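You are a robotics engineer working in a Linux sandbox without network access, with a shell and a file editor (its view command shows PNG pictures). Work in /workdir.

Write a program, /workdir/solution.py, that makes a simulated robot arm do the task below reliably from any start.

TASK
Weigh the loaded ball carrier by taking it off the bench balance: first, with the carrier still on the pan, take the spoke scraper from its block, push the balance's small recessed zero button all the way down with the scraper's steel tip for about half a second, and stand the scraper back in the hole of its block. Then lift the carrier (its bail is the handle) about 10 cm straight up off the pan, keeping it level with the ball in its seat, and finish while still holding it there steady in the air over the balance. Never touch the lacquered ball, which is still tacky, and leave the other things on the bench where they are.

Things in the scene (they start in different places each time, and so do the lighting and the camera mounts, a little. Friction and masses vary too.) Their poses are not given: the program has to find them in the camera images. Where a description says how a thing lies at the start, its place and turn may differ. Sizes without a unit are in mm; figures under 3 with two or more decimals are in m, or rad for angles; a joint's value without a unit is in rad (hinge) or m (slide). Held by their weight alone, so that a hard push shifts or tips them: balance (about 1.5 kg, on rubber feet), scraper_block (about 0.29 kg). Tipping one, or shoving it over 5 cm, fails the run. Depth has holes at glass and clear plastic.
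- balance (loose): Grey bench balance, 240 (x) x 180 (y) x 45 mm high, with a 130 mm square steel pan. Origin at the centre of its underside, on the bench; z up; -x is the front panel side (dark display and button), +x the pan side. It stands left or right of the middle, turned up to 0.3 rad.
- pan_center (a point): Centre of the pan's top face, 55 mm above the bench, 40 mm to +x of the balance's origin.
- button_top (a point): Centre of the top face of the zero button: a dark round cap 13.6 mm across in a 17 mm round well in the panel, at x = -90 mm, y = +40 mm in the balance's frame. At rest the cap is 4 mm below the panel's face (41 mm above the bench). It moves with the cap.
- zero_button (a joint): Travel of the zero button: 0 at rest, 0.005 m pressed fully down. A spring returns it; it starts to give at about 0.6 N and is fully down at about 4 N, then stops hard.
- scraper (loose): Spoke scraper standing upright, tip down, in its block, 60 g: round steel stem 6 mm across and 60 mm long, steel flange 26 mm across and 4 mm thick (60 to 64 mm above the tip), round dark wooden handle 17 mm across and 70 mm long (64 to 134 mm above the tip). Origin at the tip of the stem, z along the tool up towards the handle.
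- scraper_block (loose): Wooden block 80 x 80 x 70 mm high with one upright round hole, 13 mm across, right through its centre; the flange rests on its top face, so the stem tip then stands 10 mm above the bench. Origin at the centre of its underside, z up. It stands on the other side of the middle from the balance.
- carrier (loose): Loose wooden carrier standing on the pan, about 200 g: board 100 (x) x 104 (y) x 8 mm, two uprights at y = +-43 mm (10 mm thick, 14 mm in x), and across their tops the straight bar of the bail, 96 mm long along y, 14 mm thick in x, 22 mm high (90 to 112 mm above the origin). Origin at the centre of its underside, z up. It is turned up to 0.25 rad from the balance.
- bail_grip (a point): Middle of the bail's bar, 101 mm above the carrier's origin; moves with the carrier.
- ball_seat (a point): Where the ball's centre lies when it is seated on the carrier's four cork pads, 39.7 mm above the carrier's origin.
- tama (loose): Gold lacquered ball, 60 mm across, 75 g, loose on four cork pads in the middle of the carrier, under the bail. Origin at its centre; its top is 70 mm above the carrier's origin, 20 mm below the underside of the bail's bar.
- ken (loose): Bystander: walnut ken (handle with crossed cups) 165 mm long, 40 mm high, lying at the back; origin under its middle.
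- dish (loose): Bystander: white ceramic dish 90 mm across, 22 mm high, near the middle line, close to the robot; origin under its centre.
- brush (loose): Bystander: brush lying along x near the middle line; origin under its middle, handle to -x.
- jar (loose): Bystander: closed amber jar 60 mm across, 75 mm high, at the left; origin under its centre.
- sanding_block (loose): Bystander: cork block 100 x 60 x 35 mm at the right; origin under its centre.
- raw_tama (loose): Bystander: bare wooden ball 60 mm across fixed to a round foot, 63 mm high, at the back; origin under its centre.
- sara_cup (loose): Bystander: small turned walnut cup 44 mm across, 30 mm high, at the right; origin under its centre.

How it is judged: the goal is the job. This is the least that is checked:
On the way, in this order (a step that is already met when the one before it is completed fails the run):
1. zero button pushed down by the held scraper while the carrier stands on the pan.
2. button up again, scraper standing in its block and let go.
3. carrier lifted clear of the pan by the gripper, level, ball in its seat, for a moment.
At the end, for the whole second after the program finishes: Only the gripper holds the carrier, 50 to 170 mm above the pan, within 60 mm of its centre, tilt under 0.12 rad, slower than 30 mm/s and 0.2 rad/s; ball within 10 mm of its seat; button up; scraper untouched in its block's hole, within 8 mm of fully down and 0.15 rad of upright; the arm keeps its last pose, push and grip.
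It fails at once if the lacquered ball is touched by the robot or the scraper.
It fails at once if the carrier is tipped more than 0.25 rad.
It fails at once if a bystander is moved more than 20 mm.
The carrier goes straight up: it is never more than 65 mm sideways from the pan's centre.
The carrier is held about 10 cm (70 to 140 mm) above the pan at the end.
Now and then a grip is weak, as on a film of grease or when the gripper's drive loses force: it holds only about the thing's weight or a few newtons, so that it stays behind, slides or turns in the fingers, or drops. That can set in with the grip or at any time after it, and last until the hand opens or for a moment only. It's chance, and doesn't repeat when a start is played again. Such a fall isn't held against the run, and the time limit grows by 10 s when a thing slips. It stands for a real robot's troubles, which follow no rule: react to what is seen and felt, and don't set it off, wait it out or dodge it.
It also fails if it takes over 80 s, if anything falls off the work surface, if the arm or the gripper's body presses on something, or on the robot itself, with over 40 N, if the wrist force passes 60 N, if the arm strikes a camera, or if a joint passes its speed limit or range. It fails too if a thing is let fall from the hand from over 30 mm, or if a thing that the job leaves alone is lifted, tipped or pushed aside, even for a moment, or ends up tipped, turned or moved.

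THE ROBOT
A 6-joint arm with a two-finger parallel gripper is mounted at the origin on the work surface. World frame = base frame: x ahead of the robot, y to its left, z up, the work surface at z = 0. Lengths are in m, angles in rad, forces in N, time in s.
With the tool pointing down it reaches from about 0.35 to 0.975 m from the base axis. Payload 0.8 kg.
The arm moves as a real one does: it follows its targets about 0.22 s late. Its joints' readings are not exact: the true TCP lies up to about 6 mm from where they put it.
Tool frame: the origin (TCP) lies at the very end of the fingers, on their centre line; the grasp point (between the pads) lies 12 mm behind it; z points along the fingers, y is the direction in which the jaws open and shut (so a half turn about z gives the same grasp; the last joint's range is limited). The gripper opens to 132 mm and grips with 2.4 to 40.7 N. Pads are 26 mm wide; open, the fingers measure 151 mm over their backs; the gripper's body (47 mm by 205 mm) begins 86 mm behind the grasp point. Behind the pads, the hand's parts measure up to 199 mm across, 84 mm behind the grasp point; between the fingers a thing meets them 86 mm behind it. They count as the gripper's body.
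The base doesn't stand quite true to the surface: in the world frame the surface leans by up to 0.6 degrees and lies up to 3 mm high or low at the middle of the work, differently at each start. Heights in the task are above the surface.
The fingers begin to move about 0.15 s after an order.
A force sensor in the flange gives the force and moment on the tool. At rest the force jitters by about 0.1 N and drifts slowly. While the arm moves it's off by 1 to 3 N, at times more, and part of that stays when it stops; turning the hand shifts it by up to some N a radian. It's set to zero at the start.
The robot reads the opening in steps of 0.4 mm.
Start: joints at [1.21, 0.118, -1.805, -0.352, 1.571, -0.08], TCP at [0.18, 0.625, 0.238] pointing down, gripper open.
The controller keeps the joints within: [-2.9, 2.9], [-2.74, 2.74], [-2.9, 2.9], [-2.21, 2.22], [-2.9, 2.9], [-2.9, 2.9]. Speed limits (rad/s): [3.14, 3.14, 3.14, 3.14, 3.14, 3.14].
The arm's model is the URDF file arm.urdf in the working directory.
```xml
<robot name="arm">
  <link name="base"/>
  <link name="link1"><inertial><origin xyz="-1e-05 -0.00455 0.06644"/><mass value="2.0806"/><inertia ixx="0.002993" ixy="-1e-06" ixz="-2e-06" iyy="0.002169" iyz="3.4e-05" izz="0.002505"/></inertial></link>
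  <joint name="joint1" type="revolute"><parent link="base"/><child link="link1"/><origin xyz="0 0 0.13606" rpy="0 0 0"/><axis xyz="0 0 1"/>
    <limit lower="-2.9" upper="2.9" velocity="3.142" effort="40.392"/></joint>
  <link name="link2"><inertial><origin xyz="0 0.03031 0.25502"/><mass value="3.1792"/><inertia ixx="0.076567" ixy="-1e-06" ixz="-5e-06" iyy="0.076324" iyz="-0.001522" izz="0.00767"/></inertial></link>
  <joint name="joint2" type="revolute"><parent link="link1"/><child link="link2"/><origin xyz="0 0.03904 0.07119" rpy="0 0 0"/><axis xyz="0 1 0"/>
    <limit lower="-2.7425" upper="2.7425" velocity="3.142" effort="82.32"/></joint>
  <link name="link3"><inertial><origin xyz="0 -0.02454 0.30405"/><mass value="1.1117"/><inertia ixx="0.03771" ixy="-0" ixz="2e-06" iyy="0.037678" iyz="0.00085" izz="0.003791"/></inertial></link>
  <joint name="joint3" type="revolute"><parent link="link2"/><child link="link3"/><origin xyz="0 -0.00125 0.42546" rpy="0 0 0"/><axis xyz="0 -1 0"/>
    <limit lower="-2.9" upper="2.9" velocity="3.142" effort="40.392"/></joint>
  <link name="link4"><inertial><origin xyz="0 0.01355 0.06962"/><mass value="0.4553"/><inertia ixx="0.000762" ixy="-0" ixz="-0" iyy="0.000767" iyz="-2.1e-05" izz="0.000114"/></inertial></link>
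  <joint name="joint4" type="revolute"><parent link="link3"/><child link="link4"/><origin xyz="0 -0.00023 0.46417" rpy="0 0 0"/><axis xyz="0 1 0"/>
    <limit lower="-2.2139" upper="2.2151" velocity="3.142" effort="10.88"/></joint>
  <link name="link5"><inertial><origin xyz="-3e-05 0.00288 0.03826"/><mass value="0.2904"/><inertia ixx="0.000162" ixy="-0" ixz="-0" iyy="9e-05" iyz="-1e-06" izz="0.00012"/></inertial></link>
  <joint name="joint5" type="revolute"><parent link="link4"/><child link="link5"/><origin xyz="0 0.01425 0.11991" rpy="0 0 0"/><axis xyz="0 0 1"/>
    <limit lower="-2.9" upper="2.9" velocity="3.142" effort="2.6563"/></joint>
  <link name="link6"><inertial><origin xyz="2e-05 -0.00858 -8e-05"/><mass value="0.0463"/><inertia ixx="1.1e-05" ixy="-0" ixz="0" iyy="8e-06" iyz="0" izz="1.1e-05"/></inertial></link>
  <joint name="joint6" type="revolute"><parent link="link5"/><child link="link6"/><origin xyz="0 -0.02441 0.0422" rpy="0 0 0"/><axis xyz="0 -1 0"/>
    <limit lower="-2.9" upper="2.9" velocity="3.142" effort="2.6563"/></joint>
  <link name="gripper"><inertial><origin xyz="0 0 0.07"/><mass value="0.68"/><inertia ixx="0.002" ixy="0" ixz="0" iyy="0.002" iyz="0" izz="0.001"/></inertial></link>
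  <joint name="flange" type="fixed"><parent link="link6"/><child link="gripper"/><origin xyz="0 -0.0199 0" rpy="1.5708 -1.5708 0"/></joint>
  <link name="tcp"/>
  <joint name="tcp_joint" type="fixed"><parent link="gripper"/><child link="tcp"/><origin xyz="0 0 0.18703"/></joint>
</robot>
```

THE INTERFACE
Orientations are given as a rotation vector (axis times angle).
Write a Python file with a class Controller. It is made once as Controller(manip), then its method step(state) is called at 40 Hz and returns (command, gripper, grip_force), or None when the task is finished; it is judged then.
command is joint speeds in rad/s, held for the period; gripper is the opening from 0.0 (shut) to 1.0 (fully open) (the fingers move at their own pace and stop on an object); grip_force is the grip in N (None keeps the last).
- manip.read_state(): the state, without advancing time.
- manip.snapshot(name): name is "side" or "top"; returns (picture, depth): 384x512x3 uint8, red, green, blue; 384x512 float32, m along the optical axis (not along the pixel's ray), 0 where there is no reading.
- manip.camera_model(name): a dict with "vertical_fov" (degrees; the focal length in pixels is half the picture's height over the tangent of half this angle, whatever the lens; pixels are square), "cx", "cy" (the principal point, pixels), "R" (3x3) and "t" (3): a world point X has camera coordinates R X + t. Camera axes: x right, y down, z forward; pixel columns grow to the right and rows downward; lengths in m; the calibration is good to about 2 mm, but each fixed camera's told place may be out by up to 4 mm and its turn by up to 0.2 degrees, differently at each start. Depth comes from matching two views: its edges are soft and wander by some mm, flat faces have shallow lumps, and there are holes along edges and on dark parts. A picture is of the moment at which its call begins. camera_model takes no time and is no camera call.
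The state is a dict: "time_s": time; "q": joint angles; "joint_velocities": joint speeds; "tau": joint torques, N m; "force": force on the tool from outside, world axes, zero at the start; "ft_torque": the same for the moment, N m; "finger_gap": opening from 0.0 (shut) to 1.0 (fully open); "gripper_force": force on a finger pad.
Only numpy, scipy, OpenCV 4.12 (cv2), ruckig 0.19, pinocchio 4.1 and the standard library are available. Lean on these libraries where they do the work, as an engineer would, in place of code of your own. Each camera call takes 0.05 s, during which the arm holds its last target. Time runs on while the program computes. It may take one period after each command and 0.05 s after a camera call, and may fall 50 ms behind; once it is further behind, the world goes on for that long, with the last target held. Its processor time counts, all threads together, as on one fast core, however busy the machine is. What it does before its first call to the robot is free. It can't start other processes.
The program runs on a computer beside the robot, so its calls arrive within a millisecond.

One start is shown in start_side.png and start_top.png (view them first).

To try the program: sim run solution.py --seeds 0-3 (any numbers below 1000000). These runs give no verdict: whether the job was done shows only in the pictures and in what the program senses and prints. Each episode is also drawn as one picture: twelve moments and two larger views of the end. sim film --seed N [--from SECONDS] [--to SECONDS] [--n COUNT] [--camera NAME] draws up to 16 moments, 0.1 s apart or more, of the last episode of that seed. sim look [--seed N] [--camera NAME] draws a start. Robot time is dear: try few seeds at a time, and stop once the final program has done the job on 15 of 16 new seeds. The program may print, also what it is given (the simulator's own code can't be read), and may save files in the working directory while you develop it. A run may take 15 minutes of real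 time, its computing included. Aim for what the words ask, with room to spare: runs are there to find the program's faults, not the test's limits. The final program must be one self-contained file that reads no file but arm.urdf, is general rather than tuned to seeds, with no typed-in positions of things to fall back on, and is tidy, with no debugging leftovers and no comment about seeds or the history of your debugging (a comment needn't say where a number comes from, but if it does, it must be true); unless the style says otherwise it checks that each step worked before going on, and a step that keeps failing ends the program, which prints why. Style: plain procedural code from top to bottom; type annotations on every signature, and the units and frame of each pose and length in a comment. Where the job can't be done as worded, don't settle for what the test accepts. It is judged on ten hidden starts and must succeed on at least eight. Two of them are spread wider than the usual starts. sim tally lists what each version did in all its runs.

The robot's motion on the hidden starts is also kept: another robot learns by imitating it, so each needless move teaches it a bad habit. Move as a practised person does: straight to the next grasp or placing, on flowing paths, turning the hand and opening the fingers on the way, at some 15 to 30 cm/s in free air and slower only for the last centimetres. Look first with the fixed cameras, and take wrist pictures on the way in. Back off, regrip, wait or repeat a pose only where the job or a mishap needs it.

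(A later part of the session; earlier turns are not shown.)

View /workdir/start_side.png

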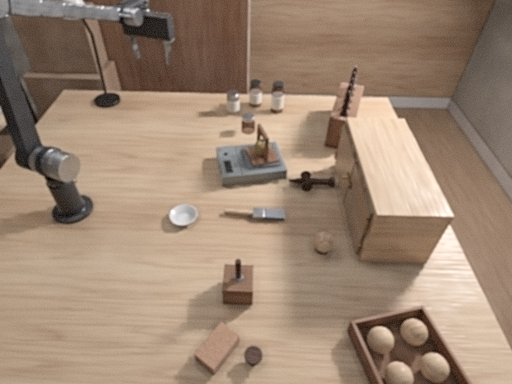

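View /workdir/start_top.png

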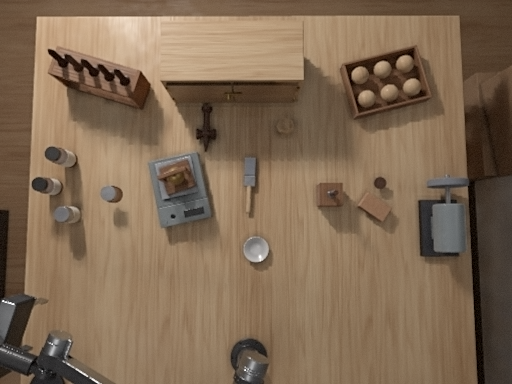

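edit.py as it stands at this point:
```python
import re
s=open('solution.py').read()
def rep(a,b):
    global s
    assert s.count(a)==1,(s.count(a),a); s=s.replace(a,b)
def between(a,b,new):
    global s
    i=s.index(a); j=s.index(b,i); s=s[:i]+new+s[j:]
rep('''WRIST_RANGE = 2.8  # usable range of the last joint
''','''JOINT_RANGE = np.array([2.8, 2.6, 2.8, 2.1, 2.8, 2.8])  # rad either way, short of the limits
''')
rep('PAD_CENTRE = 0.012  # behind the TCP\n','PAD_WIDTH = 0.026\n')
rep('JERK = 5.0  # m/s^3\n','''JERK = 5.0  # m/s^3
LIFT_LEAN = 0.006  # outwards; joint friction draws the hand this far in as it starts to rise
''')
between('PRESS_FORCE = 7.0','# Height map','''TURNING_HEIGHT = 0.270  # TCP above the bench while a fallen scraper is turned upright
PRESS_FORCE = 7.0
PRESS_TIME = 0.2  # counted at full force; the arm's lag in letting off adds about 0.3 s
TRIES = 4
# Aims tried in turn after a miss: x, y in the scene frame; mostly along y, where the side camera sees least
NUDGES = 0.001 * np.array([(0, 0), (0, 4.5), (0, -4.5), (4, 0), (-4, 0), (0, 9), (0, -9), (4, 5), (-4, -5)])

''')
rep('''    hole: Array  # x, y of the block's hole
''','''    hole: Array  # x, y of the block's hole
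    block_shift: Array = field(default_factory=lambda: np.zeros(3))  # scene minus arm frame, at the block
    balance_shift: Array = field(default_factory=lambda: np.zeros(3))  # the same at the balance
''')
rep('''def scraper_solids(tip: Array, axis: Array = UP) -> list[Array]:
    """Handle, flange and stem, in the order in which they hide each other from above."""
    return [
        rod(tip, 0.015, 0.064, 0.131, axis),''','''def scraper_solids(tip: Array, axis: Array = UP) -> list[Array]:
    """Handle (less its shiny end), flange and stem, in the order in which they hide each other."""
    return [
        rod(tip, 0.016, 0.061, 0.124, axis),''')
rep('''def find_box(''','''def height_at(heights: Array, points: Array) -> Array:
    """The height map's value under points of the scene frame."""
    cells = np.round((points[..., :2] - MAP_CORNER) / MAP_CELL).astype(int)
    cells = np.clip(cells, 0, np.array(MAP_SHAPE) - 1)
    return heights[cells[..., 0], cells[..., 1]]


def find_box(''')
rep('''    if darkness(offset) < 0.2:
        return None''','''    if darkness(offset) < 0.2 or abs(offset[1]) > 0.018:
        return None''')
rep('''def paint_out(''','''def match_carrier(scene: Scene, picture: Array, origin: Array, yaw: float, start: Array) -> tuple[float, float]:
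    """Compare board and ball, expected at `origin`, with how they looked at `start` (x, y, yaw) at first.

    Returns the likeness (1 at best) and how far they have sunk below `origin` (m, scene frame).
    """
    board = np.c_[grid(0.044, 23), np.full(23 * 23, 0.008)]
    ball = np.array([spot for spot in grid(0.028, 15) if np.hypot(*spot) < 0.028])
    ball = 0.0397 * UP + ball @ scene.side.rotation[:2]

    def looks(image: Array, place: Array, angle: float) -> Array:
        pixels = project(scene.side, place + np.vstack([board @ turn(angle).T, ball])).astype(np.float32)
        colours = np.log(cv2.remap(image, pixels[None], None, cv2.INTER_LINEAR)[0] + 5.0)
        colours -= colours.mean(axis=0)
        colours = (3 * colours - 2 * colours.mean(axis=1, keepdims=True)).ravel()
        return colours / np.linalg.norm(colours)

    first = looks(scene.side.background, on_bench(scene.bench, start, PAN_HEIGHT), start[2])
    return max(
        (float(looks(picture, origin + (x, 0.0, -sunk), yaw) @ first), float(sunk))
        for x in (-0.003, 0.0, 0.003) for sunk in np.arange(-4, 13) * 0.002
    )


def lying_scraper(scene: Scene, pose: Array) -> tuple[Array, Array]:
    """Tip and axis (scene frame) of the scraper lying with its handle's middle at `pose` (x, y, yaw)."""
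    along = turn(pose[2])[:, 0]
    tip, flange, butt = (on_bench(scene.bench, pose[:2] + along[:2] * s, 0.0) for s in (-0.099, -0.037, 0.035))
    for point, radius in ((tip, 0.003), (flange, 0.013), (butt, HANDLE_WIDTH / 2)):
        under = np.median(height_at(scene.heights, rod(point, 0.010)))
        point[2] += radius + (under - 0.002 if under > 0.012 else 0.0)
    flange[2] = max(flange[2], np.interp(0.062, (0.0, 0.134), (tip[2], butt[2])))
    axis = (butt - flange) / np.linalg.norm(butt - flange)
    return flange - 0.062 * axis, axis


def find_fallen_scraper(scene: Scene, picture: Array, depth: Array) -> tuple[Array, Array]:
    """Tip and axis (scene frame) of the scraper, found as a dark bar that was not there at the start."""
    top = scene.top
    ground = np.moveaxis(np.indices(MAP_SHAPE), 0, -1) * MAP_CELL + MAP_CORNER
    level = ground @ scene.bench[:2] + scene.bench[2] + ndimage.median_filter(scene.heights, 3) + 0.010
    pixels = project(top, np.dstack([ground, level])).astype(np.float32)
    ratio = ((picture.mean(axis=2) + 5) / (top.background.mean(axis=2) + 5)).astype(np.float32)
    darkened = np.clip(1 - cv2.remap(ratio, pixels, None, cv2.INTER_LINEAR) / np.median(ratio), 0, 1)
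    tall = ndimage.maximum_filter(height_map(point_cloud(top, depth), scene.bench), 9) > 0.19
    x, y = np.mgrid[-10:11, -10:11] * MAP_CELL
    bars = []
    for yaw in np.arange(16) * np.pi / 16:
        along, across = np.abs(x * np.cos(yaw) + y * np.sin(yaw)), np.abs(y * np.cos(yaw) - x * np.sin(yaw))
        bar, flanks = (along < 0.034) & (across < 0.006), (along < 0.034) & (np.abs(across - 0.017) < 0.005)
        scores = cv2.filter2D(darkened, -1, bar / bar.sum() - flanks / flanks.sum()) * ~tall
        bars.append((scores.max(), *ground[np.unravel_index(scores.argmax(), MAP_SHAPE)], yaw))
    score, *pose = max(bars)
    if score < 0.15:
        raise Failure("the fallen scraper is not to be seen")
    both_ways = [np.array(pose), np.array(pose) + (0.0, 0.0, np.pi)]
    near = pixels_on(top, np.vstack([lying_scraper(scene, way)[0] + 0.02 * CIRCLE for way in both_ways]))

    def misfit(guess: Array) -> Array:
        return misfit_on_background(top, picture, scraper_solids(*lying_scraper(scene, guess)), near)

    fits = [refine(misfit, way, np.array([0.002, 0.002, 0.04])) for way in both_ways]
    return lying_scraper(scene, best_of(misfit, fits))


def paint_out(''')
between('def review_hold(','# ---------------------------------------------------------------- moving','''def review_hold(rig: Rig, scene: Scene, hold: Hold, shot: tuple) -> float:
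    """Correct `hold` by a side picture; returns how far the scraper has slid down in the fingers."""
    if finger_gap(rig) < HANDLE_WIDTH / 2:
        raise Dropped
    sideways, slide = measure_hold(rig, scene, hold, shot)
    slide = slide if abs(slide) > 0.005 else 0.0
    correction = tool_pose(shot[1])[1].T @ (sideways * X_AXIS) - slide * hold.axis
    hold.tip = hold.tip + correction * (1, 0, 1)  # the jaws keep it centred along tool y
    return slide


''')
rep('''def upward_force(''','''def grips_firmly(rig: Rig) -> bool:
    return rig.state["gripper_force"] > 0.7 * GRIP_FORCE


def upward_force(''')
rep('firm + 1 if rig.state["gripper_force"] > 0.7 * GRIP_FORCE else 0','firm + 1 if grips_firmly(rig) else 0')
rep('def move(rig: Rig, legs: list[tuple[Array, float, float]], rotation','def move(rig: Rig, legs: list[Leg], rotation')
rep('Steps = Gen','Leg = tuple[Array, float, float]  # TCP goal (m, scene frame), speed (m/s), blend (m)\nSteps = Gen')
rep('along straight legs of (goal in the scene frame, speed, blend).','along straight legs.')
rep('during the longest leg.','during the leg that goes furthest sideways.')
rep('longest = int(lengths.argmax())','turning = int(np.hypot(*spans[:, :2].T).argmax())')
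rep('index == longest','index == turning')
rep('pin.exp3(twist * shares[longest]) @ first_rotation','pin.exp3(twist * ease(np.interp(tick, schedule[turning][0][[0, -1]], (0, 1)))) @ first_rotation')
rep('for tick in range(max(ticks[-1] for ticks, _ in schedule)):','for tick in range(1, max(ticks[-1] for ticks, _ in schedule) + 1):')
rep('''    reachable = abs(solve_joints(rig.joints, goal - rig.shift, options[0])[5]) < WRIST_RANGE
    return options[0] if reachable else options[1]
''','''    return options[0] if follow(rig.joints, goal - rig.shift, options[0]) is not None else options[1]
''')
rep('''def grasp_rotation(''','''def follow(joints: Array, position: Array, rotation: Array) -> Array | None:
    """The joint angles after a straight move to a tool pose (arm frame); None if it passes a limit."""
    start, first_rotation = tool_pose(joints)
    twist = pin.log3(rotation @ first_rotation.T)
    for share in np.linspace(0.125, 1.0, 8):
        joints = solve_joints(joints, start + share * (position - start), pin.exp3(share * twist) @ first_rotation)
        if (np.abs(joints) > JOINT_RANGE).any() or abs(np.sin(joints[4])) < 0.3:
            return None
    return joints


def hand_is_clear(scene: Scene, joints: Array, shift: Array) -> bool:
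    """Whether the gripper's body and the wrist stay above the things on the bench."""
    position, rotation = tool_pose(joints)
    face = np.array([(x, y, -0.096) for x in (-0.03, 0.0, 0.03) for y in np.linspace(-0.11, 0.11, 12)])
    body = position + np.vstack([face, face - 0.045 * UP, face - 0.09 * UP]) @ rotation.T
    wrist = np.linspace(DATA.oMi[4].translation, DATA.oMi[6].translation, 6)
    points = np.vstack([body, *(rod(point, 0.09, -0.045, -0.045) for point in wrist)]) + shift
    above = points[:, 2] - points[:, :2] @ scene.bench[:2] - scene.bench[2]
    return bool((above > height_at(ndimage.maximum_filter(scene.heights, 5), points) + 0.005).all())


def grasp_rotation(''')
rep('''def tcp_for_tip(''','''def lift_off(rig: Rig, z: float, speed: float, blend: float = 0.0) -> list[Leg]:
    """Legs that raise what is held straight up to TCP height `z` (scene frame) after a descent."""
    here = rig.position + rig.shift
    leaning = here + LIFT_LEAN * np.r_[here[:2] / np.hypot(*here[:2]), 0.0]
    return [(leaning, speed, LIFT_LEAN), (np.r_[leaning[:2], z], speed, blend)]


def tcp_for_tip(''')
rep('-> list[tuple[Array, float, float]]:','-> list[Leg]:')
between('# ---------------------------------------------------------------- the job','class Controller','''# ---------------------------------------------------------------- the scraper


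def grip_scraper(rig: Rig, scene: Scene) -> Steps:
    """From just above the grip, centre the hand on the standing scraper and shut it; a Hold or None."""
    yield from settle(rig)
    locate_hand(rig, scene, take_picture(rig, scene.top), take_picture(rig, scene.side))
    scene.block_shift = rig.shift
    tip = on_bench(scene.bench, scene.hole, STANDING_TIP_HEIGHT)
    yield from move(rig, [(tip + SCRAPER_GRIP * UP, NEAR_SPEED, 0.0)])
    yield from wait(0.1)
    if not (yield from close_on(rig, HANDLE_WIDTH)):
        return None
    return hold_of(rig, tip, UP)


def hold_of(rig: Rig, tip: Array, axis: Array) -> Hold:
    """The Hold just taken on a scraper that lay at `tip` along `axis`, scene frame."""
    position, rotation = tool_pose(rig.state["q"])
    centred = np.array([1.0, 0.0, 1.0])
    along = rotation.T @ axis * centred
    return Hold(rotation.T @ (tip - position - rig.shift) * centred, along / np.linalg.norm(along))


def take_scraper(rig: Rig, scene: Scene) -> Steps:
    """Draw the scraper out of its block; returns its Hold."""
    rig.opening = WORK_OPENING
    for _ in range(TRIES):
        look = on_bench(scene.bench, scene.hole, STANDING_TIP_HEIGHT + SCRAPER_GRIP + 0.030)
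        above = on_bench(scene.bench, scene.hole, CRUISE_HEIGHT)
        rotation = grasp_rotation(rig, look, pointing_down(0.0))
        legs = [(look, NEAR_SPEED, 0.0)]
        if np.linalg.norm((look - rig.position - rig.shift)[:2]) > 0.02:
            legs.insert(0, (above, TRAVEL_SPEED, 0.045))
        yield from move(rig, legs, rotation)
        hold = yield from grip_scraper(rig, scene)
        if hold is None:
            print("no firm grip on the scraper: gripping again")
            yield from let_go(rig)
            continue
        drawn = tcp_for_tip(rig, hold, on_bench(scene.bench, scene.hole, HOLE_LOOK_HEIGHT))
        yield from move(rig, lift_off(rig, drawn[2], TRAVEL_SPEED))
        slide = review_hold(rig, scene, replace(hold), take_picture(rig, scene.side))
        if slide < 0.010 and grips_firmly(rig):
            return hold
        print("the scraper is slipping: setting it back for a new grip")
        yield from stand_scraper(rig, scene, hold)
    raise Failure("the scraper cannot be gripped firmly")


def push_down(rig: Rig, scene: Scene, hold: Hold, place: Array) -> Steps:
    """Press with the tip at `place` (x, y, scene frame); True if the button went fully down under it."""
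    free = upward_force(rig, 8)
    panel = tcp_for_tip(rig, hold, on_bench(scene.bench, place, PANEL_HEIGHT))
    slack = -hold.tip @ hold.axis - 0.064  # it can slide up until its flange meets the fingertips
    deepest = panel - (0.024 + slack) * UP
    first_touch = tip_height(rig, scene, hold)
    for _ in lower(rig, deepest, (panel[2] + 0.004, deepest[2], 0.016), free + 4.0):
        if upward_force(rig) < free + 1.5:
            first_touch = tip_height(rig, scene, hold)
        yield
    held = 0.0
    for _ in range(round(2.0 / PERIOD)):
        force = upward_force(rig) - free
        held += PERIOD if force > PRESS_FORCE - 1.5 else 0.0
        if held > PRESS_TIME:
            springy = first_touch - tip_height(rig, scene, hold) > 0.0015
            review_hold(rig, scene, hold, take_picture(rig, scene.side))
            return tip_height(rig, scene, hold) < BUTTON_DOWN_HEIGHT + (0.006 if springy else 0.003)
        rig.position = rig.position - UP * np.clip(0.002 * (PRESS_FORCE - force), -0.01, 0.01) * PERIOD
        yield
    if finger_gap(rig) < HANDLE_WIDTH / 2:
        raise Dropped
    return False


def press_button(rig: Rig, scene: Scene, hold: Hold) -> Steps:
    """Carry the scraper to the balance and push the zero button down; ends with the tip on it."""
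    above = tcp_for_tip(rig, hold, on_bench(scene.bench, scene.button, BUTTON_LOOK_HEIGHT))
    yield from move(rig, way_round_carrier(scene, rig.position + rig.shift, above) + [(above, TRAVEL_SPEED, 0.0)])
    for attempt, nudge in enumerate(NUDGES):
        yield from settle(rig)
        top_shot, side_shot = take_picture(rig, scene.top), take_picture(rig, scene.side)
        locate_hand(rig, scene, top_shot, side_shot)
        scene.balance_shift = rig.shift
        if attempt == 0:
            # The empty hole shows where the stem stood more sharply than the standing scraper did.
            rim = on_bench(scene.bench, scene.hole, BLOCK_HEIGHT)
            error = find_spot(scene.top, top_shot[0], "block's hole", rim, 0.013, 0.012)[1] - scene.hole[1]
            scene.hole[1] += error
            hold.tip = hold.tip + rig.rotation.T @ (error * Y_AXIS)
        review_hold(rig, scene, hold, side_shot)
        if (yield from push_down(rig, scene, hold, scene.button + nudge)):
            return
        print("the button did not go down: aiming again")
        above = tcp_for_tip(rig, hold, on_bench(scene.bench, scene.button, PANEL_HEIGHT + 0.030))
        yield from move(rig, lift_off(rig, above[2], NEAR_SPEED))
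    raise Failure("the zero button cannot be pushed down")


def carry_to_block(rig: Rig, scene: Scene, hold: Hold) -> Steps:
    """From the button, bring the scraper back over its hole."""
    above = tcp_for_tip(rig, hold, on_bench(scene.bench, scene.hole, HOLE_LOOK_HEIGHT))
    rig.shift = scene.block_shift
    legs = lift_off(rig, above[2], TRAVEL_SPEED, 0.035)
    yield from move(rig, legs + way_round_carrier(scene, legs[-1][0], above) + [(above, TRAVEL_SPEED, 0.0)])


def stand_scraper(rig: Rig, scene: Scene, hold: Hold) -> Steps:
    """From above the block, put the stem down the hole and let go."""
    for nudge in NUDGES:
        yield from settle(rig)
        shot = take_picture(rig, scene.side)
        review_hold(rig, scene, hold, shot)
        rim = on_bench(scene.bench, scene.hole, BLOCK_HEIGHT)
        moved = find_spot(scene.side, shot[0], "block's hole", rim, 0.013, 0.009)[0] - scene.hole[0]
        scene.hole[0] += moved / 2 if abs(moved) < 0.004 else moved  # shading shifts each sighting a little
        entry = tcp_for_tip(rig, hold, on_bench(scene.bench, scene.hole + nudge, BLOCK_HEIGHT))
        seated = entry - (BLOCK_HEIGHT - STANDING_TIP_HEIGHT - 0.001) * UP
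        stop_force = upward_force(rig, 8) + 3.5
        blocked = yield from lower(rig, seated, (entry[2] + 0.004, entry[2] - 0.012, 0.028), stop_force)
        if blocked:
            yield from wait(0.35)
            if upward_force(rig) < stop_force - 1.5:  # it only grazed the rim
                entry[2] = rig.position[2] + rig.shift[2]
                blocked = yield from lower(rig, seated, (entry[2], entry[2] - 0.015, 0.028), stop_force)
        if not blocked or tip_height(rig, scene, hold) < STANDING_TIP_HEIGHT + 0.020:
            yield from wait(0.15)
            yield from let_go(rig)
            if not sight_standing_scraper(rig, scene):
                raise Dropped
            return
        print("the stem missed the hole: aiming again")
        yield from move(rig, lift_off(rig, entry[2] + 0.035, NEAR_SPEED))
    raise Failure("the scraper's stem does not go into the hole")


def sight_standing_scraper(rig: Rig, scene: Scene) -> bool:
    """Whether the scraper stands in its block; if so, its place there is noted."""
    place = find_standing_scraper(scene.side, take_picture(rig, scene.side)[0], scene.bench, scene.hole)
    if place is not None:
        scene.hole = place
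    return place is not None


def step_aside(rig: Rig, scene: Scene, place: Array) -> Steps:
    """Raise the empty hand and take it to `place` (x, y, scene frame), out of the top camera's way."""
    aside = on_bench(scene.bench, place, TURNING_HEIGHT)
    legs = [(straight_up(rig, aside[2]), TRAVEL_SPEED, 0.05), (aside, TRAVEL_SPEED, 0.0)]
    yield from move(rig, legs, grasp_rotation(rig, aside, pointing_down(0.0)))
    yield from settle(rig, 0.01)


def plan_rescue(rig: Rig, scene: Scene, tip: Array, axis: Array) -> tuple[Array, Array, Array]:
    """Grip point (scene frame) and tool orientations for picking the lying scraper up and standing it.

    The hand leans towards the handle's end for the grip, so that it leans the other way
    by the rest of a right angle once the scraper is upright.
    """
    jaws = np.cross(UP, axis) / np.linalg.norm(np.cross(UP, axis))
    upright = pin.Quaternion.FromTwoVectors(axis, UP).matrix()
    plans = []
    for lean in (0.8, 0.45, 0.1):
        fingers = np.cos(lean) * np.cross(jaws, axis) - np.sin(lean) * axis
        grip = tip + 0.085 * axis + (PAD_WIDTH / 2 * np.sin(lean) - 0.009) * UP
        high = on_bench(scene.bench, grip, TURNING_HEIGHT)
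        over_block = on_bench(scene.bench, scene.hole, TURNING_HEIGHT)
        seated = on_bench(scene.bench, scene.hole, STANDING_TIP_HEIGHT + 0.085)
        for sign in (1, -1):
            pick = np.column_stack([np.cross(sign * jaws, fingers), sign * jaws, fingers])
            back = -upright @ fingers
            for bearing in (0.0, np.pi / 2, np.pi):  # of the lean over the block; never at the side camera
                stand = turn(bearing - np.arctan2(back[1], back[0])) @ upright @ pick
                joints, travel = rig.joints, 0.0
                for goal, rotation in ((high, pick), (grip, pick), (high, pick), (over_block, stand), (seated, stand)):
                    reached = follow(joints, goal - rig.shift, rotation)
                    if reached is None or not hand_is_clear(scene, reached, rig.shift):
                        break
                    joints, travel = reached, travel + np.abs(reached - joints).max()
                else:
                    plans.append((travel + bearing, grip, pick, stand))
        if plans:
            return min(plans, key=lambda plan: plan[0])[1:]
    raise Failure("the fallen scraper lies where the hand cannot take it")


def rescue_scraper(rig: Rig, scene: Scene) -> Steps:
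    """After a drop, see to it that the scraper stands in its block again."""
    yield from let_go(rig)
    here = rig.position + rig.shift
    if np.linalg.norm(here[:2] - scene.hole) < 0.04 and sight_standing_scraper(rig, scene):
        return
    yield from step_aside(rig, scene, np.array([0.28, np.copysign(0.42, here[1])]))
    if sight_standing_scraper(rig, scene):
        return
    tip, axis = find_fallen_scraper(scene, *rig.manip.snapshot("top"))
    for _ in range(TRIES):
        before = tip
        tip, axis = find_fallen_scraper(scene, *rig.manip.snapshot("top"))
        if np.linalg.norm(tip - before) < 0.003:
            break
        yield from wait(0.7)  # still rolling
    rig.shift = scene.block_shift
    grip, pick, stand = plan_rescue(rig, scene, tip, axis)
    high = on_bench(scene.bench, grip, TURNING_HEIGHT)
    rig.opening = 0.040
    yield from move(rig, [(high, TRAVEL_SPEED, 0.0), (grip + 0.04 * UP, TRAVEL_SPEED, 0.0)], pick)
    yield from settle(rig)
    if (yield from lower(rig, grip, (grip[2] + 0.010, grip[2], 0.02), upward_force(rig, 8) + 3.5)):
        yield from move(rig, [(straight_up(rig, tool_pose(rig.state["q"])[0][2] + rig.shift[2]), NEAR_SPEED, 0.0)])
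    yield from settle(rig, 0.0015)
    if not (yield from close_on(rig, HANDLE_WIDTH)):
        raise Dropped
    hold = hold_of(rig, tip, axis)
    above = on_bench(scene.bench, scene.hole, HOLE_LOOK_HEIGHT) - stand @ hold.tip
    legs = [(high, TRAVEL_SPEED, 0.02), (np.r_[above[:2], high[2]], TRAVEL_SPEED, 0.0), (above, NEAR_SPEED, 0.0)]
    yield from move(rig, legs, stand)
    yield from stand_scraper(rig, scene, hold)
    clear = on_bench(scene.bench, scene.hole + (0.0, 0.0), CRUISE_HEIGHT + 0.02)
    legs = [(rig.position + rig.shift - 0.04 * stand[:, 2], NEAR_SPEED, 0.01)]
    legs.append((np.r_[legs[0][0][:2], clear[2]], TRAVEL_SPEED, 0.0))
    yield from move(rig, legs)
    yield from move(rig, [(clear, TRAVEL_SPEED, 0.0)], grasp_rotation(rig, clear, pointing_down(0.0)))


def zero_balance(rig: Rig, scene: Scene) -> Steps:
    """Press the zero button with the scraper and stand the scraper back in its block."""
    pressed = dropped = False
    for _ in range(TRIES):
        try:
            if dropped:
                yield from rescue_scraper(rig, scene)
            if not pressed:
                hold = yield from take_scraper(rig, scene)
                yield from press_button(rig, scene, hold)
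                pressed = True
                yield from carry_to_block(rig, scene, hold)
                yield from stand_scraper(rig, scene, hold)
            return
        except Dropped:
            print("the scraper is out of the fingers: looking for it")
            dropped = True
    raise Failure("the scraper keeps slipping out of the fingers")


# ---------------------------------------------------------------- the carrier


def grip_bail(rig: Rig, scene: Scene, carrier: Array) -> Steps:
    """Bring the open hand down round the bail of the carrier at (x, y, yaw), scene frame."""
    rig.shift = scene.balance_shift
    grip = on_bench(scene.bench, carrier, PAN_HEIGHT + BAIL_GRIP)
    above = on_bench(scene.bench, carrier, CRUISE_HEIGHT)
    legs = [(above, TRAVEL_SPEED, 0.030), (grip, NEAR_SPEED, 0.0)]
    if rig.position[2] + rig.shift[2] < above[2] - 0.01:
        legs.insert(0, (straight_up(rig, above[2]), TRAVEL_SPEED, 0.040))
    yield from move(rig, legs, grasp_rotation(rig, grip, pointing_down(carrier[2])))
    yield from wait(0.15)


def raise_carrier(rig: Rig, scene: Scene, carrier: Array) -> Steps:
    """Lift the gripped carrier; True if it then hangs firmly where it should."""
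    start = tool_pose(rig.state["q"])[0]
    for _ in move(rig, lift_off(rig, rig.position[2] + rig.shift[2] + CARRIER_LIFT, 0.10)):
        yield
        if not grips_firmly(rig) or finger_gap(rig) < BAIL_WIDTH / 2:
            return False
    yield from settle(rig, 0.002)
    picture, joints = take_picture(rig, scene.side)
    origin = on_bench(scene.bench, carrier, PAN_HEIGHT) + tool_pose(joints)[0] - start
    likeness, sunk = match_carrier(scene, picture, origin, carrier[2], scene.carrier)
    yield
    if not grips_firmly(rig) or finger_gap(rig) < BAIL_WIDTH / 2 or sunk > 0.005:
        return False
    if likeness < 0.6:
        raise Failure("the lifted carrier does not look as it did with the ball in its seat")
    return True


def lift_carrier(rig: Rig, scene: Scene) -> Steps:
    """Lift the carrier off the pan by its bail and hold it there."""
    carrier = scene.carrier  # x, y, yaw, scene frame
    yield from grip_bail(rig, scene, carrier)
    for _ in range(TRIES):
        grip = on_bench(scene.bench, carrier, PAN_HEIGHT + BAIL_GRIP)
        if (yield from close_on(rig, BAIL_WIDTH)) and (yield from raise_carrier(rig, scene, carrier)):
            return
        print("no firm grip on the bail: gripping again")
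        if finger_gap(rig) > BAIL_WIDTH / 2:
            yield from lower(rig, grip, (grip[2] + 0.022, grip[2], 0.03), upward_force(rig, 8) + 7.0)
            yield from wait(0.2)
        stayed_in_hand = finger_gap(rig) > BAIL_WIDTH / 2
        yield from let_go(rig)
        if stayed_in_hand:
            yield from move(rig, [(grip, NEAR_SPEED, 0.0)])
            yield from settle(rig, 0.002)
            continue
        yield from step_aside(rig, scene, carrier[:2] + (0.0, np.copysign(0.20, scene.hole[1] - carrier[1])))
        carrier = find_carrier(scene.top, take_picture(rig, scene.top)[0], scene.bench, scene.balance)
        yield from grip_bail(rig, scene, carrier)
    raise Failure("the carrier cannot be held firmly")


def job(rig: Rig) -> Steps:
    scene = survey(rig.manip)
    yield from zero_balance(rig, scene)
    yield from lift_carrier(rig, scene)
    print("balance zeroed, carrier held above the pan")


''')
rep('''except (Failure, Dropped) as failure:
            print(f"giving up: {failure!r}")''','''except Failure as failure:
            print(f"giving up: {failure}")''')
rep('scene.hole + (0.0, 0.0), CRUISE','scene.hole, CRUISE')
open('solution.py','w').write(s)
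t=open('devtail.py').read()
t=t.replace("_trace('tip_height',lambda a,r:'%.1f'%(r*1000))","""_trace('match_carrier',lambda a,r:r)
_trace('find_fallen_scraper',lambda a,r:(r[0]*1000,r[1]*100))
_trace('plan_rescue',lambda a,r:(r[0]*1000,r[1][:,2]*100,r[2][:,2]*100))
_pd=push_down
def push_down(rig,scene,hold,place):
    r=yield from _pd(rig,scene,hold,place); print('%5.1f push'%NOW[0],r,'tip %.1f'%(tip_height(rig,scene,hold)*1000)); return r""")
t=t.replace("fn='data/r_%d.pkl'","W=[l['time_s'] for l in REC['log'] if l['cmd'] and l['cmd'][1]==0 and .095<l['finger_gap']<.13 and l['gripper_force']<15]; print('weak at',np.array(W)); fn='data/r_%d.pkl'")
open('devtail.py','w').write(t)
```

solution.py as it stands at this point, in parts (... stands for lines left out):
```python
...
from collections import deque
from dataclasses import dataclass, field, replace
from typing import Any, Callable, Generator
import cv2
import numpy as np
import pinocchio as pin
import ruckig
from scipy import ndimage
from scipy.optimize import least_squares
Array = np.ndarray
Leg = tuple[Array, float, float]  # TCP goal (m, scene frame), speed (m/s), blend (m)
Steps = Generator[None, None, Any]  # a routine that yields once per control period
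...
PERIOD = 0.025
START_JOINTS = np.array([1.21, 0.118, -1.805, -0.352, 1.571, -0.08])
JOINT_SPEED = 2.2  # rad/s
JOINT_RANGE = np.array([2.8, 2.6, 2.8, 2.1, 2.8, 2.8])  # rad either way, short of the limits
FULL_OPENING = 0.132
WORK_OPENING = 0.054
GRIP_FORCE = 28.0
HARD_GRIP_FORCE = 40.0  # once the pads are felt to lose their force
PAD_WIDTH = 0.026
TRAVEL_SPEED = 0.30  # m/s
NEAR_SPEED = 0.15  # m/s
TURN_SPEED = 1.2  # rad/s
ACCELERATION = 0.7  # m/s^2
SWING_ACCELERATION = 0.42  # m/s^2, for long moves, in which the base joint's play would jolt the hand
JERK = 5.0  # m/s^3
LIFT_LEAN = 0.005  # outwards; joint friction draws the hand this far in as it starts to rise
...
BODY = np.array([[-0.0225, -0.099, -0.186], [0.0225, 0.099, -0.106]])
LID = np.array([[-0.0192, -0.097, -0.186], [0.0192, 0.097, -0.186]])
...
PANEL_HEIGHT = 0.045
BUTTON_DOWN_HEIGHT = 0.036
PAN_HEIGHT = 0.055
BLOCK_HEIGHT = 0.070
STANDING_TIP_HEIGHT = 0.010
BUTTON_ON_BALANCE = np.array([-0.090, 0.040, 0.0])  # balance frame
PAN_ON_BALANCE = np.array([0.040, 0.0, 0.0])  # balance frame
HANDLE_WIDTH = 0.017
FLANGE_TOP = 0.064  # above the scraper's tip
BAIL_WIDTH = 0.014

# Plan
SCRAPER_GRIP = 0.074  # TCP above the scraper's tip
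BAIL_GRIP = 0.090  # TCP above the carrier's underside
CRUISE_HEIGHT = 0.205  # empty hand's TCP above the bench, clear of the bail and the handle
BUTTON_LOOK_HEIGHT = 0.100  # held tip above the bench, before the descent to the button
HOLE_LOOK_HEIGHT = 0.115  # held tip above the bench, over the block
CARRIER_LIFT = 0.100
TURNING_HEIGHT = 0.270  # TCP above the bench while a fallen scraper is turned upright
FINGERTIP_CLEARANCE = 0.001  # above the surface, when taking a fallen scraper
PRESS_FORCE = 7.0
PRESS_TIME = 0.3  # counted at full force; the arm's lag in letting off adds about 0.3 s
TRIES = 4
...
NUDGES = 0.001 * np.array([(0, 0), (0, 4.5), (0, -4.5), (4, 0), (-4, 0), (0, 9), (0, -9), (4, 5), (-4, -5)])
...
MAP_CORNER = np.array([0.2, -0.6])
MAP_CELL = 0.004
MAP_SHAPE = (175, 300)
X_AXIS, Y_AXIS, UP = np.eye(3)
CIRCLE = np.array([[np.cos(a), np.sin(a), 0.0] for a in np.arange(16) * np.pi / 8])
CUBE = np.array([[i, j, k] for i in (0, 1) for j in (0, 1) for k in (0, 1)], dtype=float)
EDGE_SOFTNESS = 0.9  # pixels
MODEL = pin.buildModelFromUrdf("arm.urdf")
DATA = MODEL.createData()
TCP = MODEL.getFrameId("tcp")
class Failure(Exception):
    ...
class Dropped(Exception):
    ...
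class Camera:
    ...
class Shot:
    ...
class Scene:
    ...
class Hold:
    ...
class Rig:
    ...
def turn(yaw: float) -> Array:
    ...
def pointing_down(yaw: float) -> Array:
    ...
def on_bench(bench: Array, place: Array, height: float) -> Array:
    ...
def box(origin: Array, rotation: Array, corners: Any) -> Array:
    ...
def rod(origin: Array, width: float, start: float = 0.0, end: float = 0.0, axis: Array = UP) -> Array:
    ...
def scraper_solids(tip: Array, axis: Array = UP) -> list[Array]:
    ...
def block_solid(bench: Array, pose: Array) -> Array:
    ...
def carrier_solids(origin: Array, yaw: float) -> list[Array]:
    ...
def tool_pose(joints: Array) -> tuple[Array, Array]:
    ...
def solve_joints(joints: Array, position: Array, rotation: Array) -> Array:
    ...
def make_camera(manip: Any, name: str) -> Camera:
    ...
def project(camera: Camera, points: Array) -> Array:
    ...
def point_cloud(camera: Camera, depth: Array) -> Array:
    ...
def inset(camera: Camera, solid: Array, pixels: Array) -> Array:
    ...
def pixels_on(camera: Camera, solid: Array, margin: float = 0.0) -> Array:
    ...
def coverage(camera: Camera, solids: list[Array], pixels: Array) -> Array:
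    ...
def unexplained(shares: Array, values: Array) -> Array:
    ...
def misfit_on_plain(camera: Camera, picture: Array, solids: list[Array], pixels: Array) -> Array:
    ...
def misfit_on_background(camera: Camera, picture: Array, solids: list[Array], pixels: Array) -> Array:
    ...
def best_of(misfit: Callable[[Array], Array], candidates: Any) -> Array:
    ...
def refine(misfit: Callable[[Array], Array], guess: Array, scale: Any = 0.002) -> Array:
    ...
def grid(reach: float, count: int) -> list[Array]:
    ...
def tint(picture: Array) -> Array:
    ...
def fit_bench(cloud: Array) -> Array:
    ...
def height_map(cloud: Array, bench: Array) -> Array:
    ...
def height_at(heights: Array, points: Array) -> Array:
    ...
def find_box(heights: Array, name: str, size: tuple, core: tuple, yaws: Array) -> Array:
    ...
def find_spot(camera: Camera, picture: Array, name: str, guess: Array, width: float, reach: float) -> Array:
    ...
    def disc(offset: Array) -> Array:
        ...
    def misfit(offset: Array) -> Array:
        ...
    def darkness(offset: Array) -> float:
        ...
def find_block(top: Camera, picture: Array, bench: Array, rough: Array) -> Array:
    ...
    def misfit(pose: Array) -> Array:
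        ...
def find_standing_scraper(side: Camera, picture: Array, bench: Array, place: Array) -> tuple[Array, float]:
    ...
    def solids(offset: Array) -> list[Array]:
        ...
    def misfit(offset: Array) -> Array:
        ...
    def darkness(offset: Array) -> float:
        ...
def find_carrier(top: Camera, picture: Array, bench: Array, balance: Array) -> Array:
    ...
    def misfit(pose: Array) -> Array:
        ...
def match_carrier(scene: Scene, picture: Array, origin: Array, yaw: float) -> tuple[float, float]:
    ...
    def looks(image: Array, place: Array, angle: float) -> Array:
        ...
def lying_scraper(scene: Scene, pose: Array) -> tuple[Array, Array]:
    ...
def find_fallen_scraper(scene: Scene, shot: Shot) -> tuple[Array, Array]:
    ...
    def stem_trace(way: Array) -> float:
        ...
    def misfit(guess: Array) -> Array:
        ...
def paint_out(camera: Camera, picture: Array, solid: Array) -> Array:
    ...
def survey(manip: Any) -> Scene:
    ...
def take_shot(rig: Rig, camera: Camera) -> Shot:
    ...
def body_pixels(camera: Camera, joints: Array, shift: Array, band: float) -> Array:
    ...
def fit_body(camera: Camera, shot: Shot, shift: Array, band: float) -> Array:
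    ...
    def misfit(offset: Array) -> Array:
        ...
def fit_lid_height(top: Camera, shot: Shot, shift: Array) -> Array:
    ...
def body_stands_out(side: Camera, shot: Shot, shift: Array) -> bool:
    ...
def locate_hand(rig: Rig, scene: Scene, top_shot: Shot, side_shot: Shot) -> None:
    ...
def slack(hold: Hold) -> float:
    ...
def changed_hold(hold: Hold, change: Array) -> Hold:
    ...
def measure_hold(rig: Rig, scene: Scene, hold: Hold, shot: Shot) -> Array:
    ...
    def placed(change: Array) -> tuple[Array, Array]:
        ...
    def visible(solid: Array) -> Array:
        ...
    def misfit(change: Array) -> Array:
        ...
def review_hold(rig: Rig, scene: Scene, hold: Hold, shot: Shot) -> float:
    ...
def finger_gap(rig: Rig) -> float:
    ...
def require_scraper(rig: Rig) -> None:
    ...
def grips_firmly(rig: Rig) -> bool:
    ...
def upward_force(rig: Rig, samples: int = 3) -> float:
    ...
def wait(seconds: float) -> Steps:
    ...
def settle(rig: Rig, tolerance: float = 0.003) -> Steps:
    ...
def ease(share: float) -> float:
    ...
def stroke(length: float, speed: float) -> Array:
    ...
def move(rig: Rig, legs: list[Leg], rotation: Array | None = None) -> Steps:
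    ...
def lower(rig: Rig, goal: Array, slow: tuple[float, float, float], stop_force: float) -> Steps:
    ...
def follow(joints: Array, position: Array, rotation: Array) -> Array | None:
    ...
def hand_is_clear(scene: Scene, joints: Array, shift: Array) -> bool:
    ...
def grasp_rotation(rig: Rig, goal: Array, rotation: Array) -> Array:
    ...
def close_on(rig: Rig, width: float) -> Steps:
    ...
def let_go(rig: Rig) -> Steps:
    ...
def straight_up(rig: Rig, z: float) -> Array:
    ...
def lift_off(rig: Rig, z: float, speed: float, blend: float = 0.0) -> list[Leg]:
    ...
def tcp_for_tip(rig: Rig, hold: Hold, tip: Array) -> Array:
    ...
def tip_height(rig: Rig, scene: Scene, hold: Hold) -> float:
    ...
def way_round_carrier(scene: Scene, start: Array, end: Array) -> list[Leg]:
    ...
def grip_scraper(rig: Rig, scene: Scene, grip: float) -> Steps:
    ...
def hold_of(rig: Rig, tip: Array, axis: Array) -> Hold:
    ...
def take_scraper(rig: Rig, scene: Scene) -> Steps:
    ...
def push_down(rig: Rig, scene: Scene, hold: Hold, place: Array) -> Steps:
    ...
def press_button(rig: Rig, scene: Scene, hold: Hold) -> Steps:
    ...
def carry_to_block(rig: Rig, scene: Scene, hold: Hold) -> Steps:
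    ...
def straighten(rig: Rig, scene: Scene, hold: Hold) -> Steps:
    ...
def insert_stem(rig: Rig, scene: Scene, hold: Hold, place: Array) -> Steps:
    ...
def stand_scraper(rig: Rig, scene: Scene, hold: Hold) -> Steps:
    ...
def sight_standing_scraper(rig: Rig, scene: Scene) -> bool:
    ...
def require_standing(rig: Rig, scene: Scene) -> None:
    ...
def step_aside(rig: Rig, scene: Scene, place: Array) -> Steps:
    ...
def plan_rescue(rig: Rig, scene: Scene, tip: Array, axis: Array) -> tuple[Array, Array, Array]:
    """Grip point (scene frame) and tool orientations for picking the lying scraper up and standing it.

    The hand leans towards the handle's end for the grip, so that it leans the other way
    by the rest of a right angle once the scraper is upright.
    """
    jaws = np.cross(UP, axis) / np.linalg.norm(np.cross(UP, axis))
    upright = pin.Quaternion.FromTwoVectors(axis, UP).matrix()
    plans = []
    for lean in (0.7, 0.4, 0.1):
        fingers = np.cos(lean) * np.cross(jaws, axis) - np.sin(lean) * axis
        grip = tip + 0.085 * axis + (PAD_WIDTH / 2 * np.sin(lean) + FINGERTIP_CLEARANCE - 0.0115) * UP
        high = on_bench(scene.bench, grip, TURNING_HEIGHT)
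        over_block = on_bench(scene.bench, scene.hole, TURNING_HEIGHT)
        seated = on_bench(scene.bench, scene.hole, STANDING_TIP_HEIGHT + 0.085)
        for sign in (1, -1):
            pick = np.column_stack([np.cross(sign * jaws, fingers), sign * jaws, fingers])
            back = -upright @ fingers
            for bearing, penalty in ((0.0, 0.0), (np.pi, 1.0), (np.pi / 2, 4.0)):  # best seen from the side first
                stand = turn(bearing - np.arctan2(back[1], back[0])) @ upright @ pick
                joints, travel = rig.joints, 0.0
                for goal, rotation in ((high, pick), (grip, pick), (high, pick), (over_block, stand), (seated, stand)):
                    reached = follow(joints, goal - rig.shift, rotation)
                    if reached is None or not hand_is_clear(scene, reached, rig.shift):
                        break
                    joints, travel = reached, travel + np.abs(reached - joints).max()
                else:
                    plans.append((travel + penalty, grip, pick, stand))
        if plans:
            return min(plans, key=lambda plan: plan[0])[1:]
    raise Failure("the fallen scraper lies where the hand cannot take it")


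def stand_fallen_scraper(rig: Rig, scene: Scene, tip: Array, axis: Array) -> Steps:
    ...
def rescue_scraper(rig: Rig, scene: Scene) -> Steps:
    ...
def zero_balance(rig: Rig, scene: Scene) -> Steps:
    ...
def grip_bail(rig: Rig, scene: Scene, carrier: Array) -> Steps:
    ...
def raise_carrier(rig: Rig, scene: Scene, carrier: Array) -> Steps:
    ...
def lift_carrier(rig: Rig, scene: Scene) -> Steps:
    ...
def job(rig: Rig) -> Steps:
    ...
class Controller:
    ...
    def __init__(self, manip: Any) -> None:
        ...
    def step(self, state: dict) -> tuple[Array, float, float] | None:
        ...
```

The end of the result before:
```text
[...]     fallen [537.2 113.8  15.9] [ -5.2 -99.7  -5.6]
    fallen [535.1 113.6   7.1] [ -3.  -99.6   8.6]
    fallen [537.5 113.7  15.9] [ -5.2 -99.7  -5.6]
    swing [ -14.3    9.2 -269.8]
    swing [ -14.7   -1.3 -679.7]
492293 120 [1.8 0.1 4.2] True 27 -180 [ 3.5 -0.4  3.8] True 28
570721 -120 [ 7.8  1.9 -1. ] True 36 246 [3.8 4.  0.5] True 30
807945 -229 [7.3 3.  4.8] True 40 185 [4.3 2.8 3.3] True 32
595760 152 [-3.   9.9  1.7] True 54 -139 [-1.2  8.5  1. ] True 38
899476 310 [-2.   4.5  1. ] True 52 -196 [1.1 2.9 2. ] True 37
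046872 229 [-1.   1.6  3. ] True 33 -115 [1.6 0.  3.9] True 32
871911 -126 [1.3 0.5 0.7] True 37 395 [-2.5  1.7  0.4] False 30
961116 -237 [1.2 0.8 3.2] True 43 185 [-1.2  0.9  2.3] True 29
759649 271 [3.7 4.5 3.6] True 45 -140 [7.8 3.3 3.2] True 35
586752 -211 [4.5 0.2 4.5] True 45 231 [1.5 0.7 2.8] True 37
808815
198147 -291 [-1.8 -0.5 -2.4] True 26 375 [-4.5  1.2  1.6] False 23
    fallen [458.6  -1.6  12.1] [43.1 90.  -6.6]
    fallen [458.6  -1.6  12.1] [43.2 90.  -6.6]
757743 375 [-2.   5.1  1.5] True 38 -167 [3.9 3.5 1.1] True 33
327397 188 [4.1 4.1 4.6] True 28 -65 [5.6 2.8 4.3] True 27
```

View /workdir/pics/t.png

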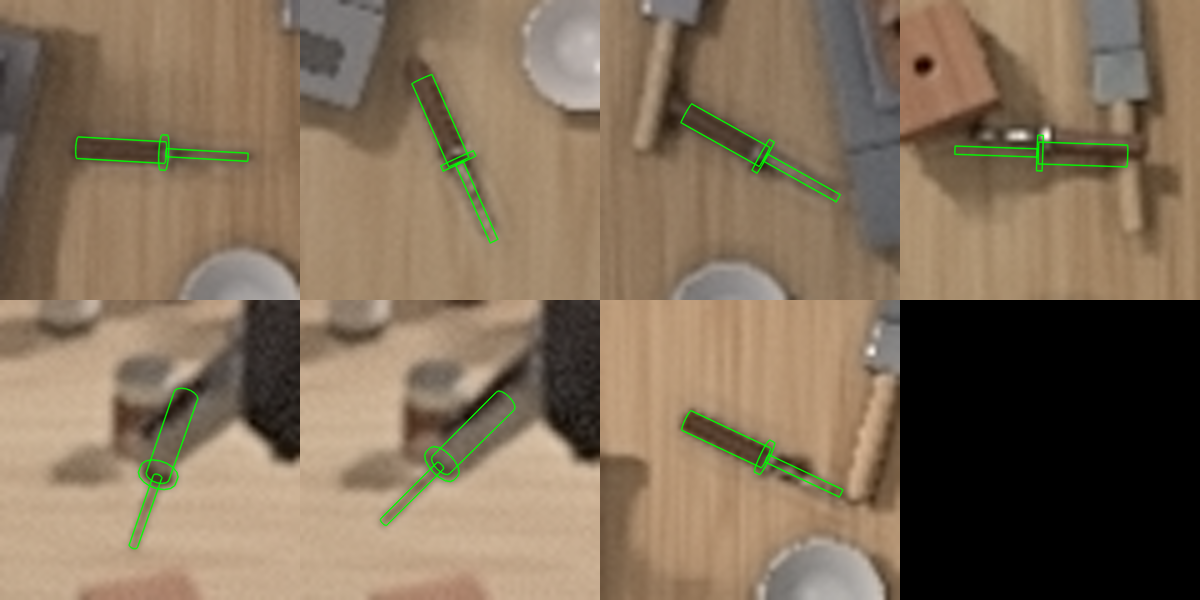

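```bash
cd /workdir; cat > edit8.py <<'E'
exec(open('edit.py').read().split("rep('''WRIST")[0])
rep('tip + 0.085 * axis','tip + FALLEN_GRIP * axis')
rep('STANDING_TIP_HEIGHT + 0.085','STANDING_TIP_HEIGHT + FALLEN_GRIP')
rep('BAIL_GRIP = ','FALLEN_GRIP = 0.090  # the same when it is picked up lying\nBAIL_GRIP = ')
open('solution.py','w').write(s)
E
python3 edit8.py; mv data/r_* old/
cat solution.py devtail.py mA.py > devA.py; (cat solution.py devtail.py mD.py; echo WHEN=0.75) > devD.py; (cat solution.py devtail.py mD.py; echo WHEN=1.9) > devE.py
(sim run devA.py --seeds 10; sim run devD.py --seeds 15; sim run devE.py --seeds 16-17) | grep -v -e "'button'" -e locate_hand
```

```text
seed 10: ran (14.2 s, 0.28 s of it while the program computed)
  peaks (forces smoothed over 0.04 s; joint_speed as a share of its limit): {'wrist_N': 2.51, 'joint_speed': 0.25}
  printed:
      0.0 find_standing_scraper (array([4.3, 0. ]), 0.3) (8 ms)
      0.0 survey ('bal', array([ 524.,  288., -180.]), 'car', array([ 571.2,  280.5, -180.8]), 'hole', array([ 612.8, -241. ])) (351 ms)
      7.3 measure_hold (array([2.7, 0. , 0. ]), array([ 0.3, -0. , 74.4])) (16 ms)
     10.3 find_spot ('top', "block's hole", array([-3.5,  2.6])) (16 ms)
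    the scraper is out of the fingers: looking for it
     12.6 find_standing_scraper (array([-9.8,  0. ]), 0.01) (16 ms)
     12.6 find_fallen_scraper (array([540.5,  23. ,  16.1]), array([ 2.6, 99.8, -5.7])) (113 ms)
     12.6 find_fallen_scraper (array([540.3,  22.4,  16.1]), array([ 2.8, 99.8, -5.7])) (109 ms)
    giving up: the fallen scraper lies where the hand cannot take it
    weak 1 [(9.14, 0.0, 40.0)]
    data/r_18877086816.pkl
seed 10 drawn, picture: /workdir/pics/film_61_10.png
1 run
seed 15: ran (42.91 s, 0.26 s of it while the program computed)
  peaks (forces smoothed over 0.04 s; joint_speed as a share of its limit): {'wrist_N': 29.43, 'joint_speed': 0.46}
  printed:
      0.0 find_standing_scraper (array([0.3, 0. ]), 0.75) (15 ms)
      0.0 survey ('bal', array([ 488.,  200., -240.]), 'car', array([ 534.3,  188.5, -242.6]), 'hole', array([ 630.6, -136.6])) (390 ms)
      7.1 measure_hold (array([-2.6,  0. ,  0. ]), array([ 3.1,  0. , 74.5])) (13 ms)
      9.7 find_spot ('top', "block's hole", array([0.2, 3.8])) (11 ms)
      9.7 measure_hold (array([-2.4,  0. ,  0. ]), array([ 6.9, -0. , 74.5])) (7 ms)
     11.9 push True tip 32.5
    the scraper is out of the fingers: looking for it
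     15.4 find_standing_scraper (array([0.5, 0. ]), 0.08) (15 ms)
     18.1 find_standing_scraper (array([0.6, 0. ]), 0.08) (16 ms)
     18.1 find_fallen_scraper (array([333.8, -16.4,  17.9]), array([35.2, 93.4, -5.4])) (130 ms)
     18.1 find_fallen_scraper (array([333.7, -16.5,  17.9]), array([35.2, 93.4, -5.4])) (120 ms)
     18.1 plan_rescue (array([365.4,  67.6,   7.6]), array([-15.5, -41. , -89.9]), array([  0. , -92.1, -38.9])) (51 ms)
     30.0 measure_hold (array([9.1, 0. , 0. ]), array([-85.3,  -0. ,  29.7])) (15 ms)
     30.0 find_spot ('side', "block's hole", array([-1.1,  0.3])) (19 ms)
    the stem missed the hole: aiming again
     32.5 measure_hold (array([1.4, 0. , 0. ]), array([-93.7,   0. ,  33.2])) (20 ms)
     32.5 find_spot ('side', "block's hole", array([-0.6, -0. ])) (16 ms)
     37.1 find_standing_scraper (array([0.7, 0. ]), 0.65) (19 ms)
     41.5 match_carrier (0.8973751100676903, 0.002) (10 ms)
    balance zeroed, carrier held above the pan
    weak 1 [(13.25, 0.0, 40.0)]
    data/r_18998428545.pkl
seed 15 drawn, picture: /workdir/pics/film_62_15.png
1 run
seed 16: ran (39.35 s, 0.25 s of it while the program computed)
  peaks (forces smoothed over 0.04 s; joint_speed as a share of its limit): {'wrist_N': 12.6, 'joint_speed': 0.51}
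  printed:
      0.0 find_standing_scraper (array([-0.1,  0. ]), 0.68) (11 ms)
      0.0 survey ('bal', array([ 484., -284., -120.]), 'car', array([ 531.4, -291. , -271.1]), 'hole', array([591.7, 126.3])) (407 ms)
      6.3 measure_hold (array([-3.8,  0. ,  0. ]), array([-0.2, -0. , 74.4])) (21 ms)
      8.6 find_spot ('top', "block's hole", array([2.5, 4.7])) (16 ms)
      8.6 measure_hold (array([-3.2,  0. ,  0. ]), array([ 4.5, -0. , 74.4])) (25 ms)
     10.8 push True tip 33.6
    the scraper is out of the fingers: looking for it
     13.9 find_standing_scraper (array([12.,  0.]), 0.01) (15 ms)
     16.6 find_standing_scraper (array([12.2,  0. ]), 0.01) (19 ms)
     16.6 find_fallen_scraper (array([532.7, 107.7,  15.9]), array([ -0.8, -99.8,  -5.6])) (117 ms)
     16.6 find_fallen_scraper (array([532.5, 108.3,  15.9]), array([ -0.3, -99.8,  -5.6])) (120 ms)
     16.6 plan_rescue (array([532.2,  18.4,   8.8]), array([  0.2,  68.6, -72.8]), array([-76.5,  -0. , -64.4])) (56 ms)
     27.4 measure_hold (array([  -7. ,    9.6, -293.1]), array([71.2,  0. , 53.4])) (50 ms)
     28.3 measure_hold (array([ 2.2, -2.6, 45. ]), array([57.5,  0. , 64.8])) (36 ms)
     28.3 find_spot ('side', "block's hole", array([0.9, 1.4])) (14 ms)
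     33.2 find_standing_scraper (array([-0.8,  0. ]), 0.67) (12 ms)
     38.0 match_carrier (0.8820385170894004, 0.0) (10 ms)
    balance zeroed, carrier held above the pan
    weak 1 [(13.25, 0.0, 40.0)]
    data/r_19124603559.pkl
seed 17: ran (38.5 s, 0.25 s of it while the program computed)
  peaks (forces smoothed over 0.04 s; joint_speed as a share of its limit): {'wrist_N': 12.73, 'joint_speed': 0.57}
  printed:
      0.0 find_standing_scraper (array([-0.2,  0. ]), 0.68) (16 ms)
      0.0 survey ('bal', array([512., 208., -60.]), 'car', array([ 545.2,  195.6, -308.5]), 'hole', array([ 466.8, -201.2])) (399 ms)
      7.2 measure_hold (array([1.5, 0. , 0. ]), array([ 0.6, -0. , 74.4])) (21 ms)
      9.6 find_spot ('top', "block's hole", array([-1.5,  2.5])) (13 ms)
      9.6 measure_hold (array([-0.9,  0. ,  0. ]), array([ 3.1, -0. , 74.4])) (14 ms)
     11.8 push True tip 33.7
    the scraper is out of the fingers: looking for it
     15.2 find_standing_scraper (array([14.6,  0. ]), 0.02) (14 ms)
     17.4 find_standing_scraper (array([14.2,  0. ]), 0.01) (12 ms)
     17.4 find_fallen_scraper (array([ 462.5, -102.3,   16.9]), array([ 75. , -65.8,  -6.7])) (132 ms)
     17.4 find_fallen_scraper (array([ 462.8, -102.2,   16.9]), array([ 74.7, -66.1,  -6.7])) (159 ms)
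     17.4 plan_rescue (array([ 530. , -161.7,    8.8]), array([-52.,  46., -72.]), array([ -0. , -76.5, -64.4])) (53 ms)
     28.1 measure_hold (array([1.7, 0. , 0. ]), array([-71.2,   0. ,  56.2])) (15 ms)
     28.1 find_spot ('side', "block's hole", array([-0.3, -1.2])) (15 ms)
     32.4 find_standing_scraper (array([0.8, 0. ]), 0.67) (22 ms)
     37.1 match_carrier (0.9389979429292942, -0.004) (10 ms)
    balance zeroed, carrier held above the pan
    weak 1 [(14.32, 0.0, 40.0)]
    data/r_19127681586.pkl
seed 16 drawn, picture: /workdir/pics/film_64_16.png
seed 17 drawn, picture: /workdir/pics/film_64_17.png
2 run
```

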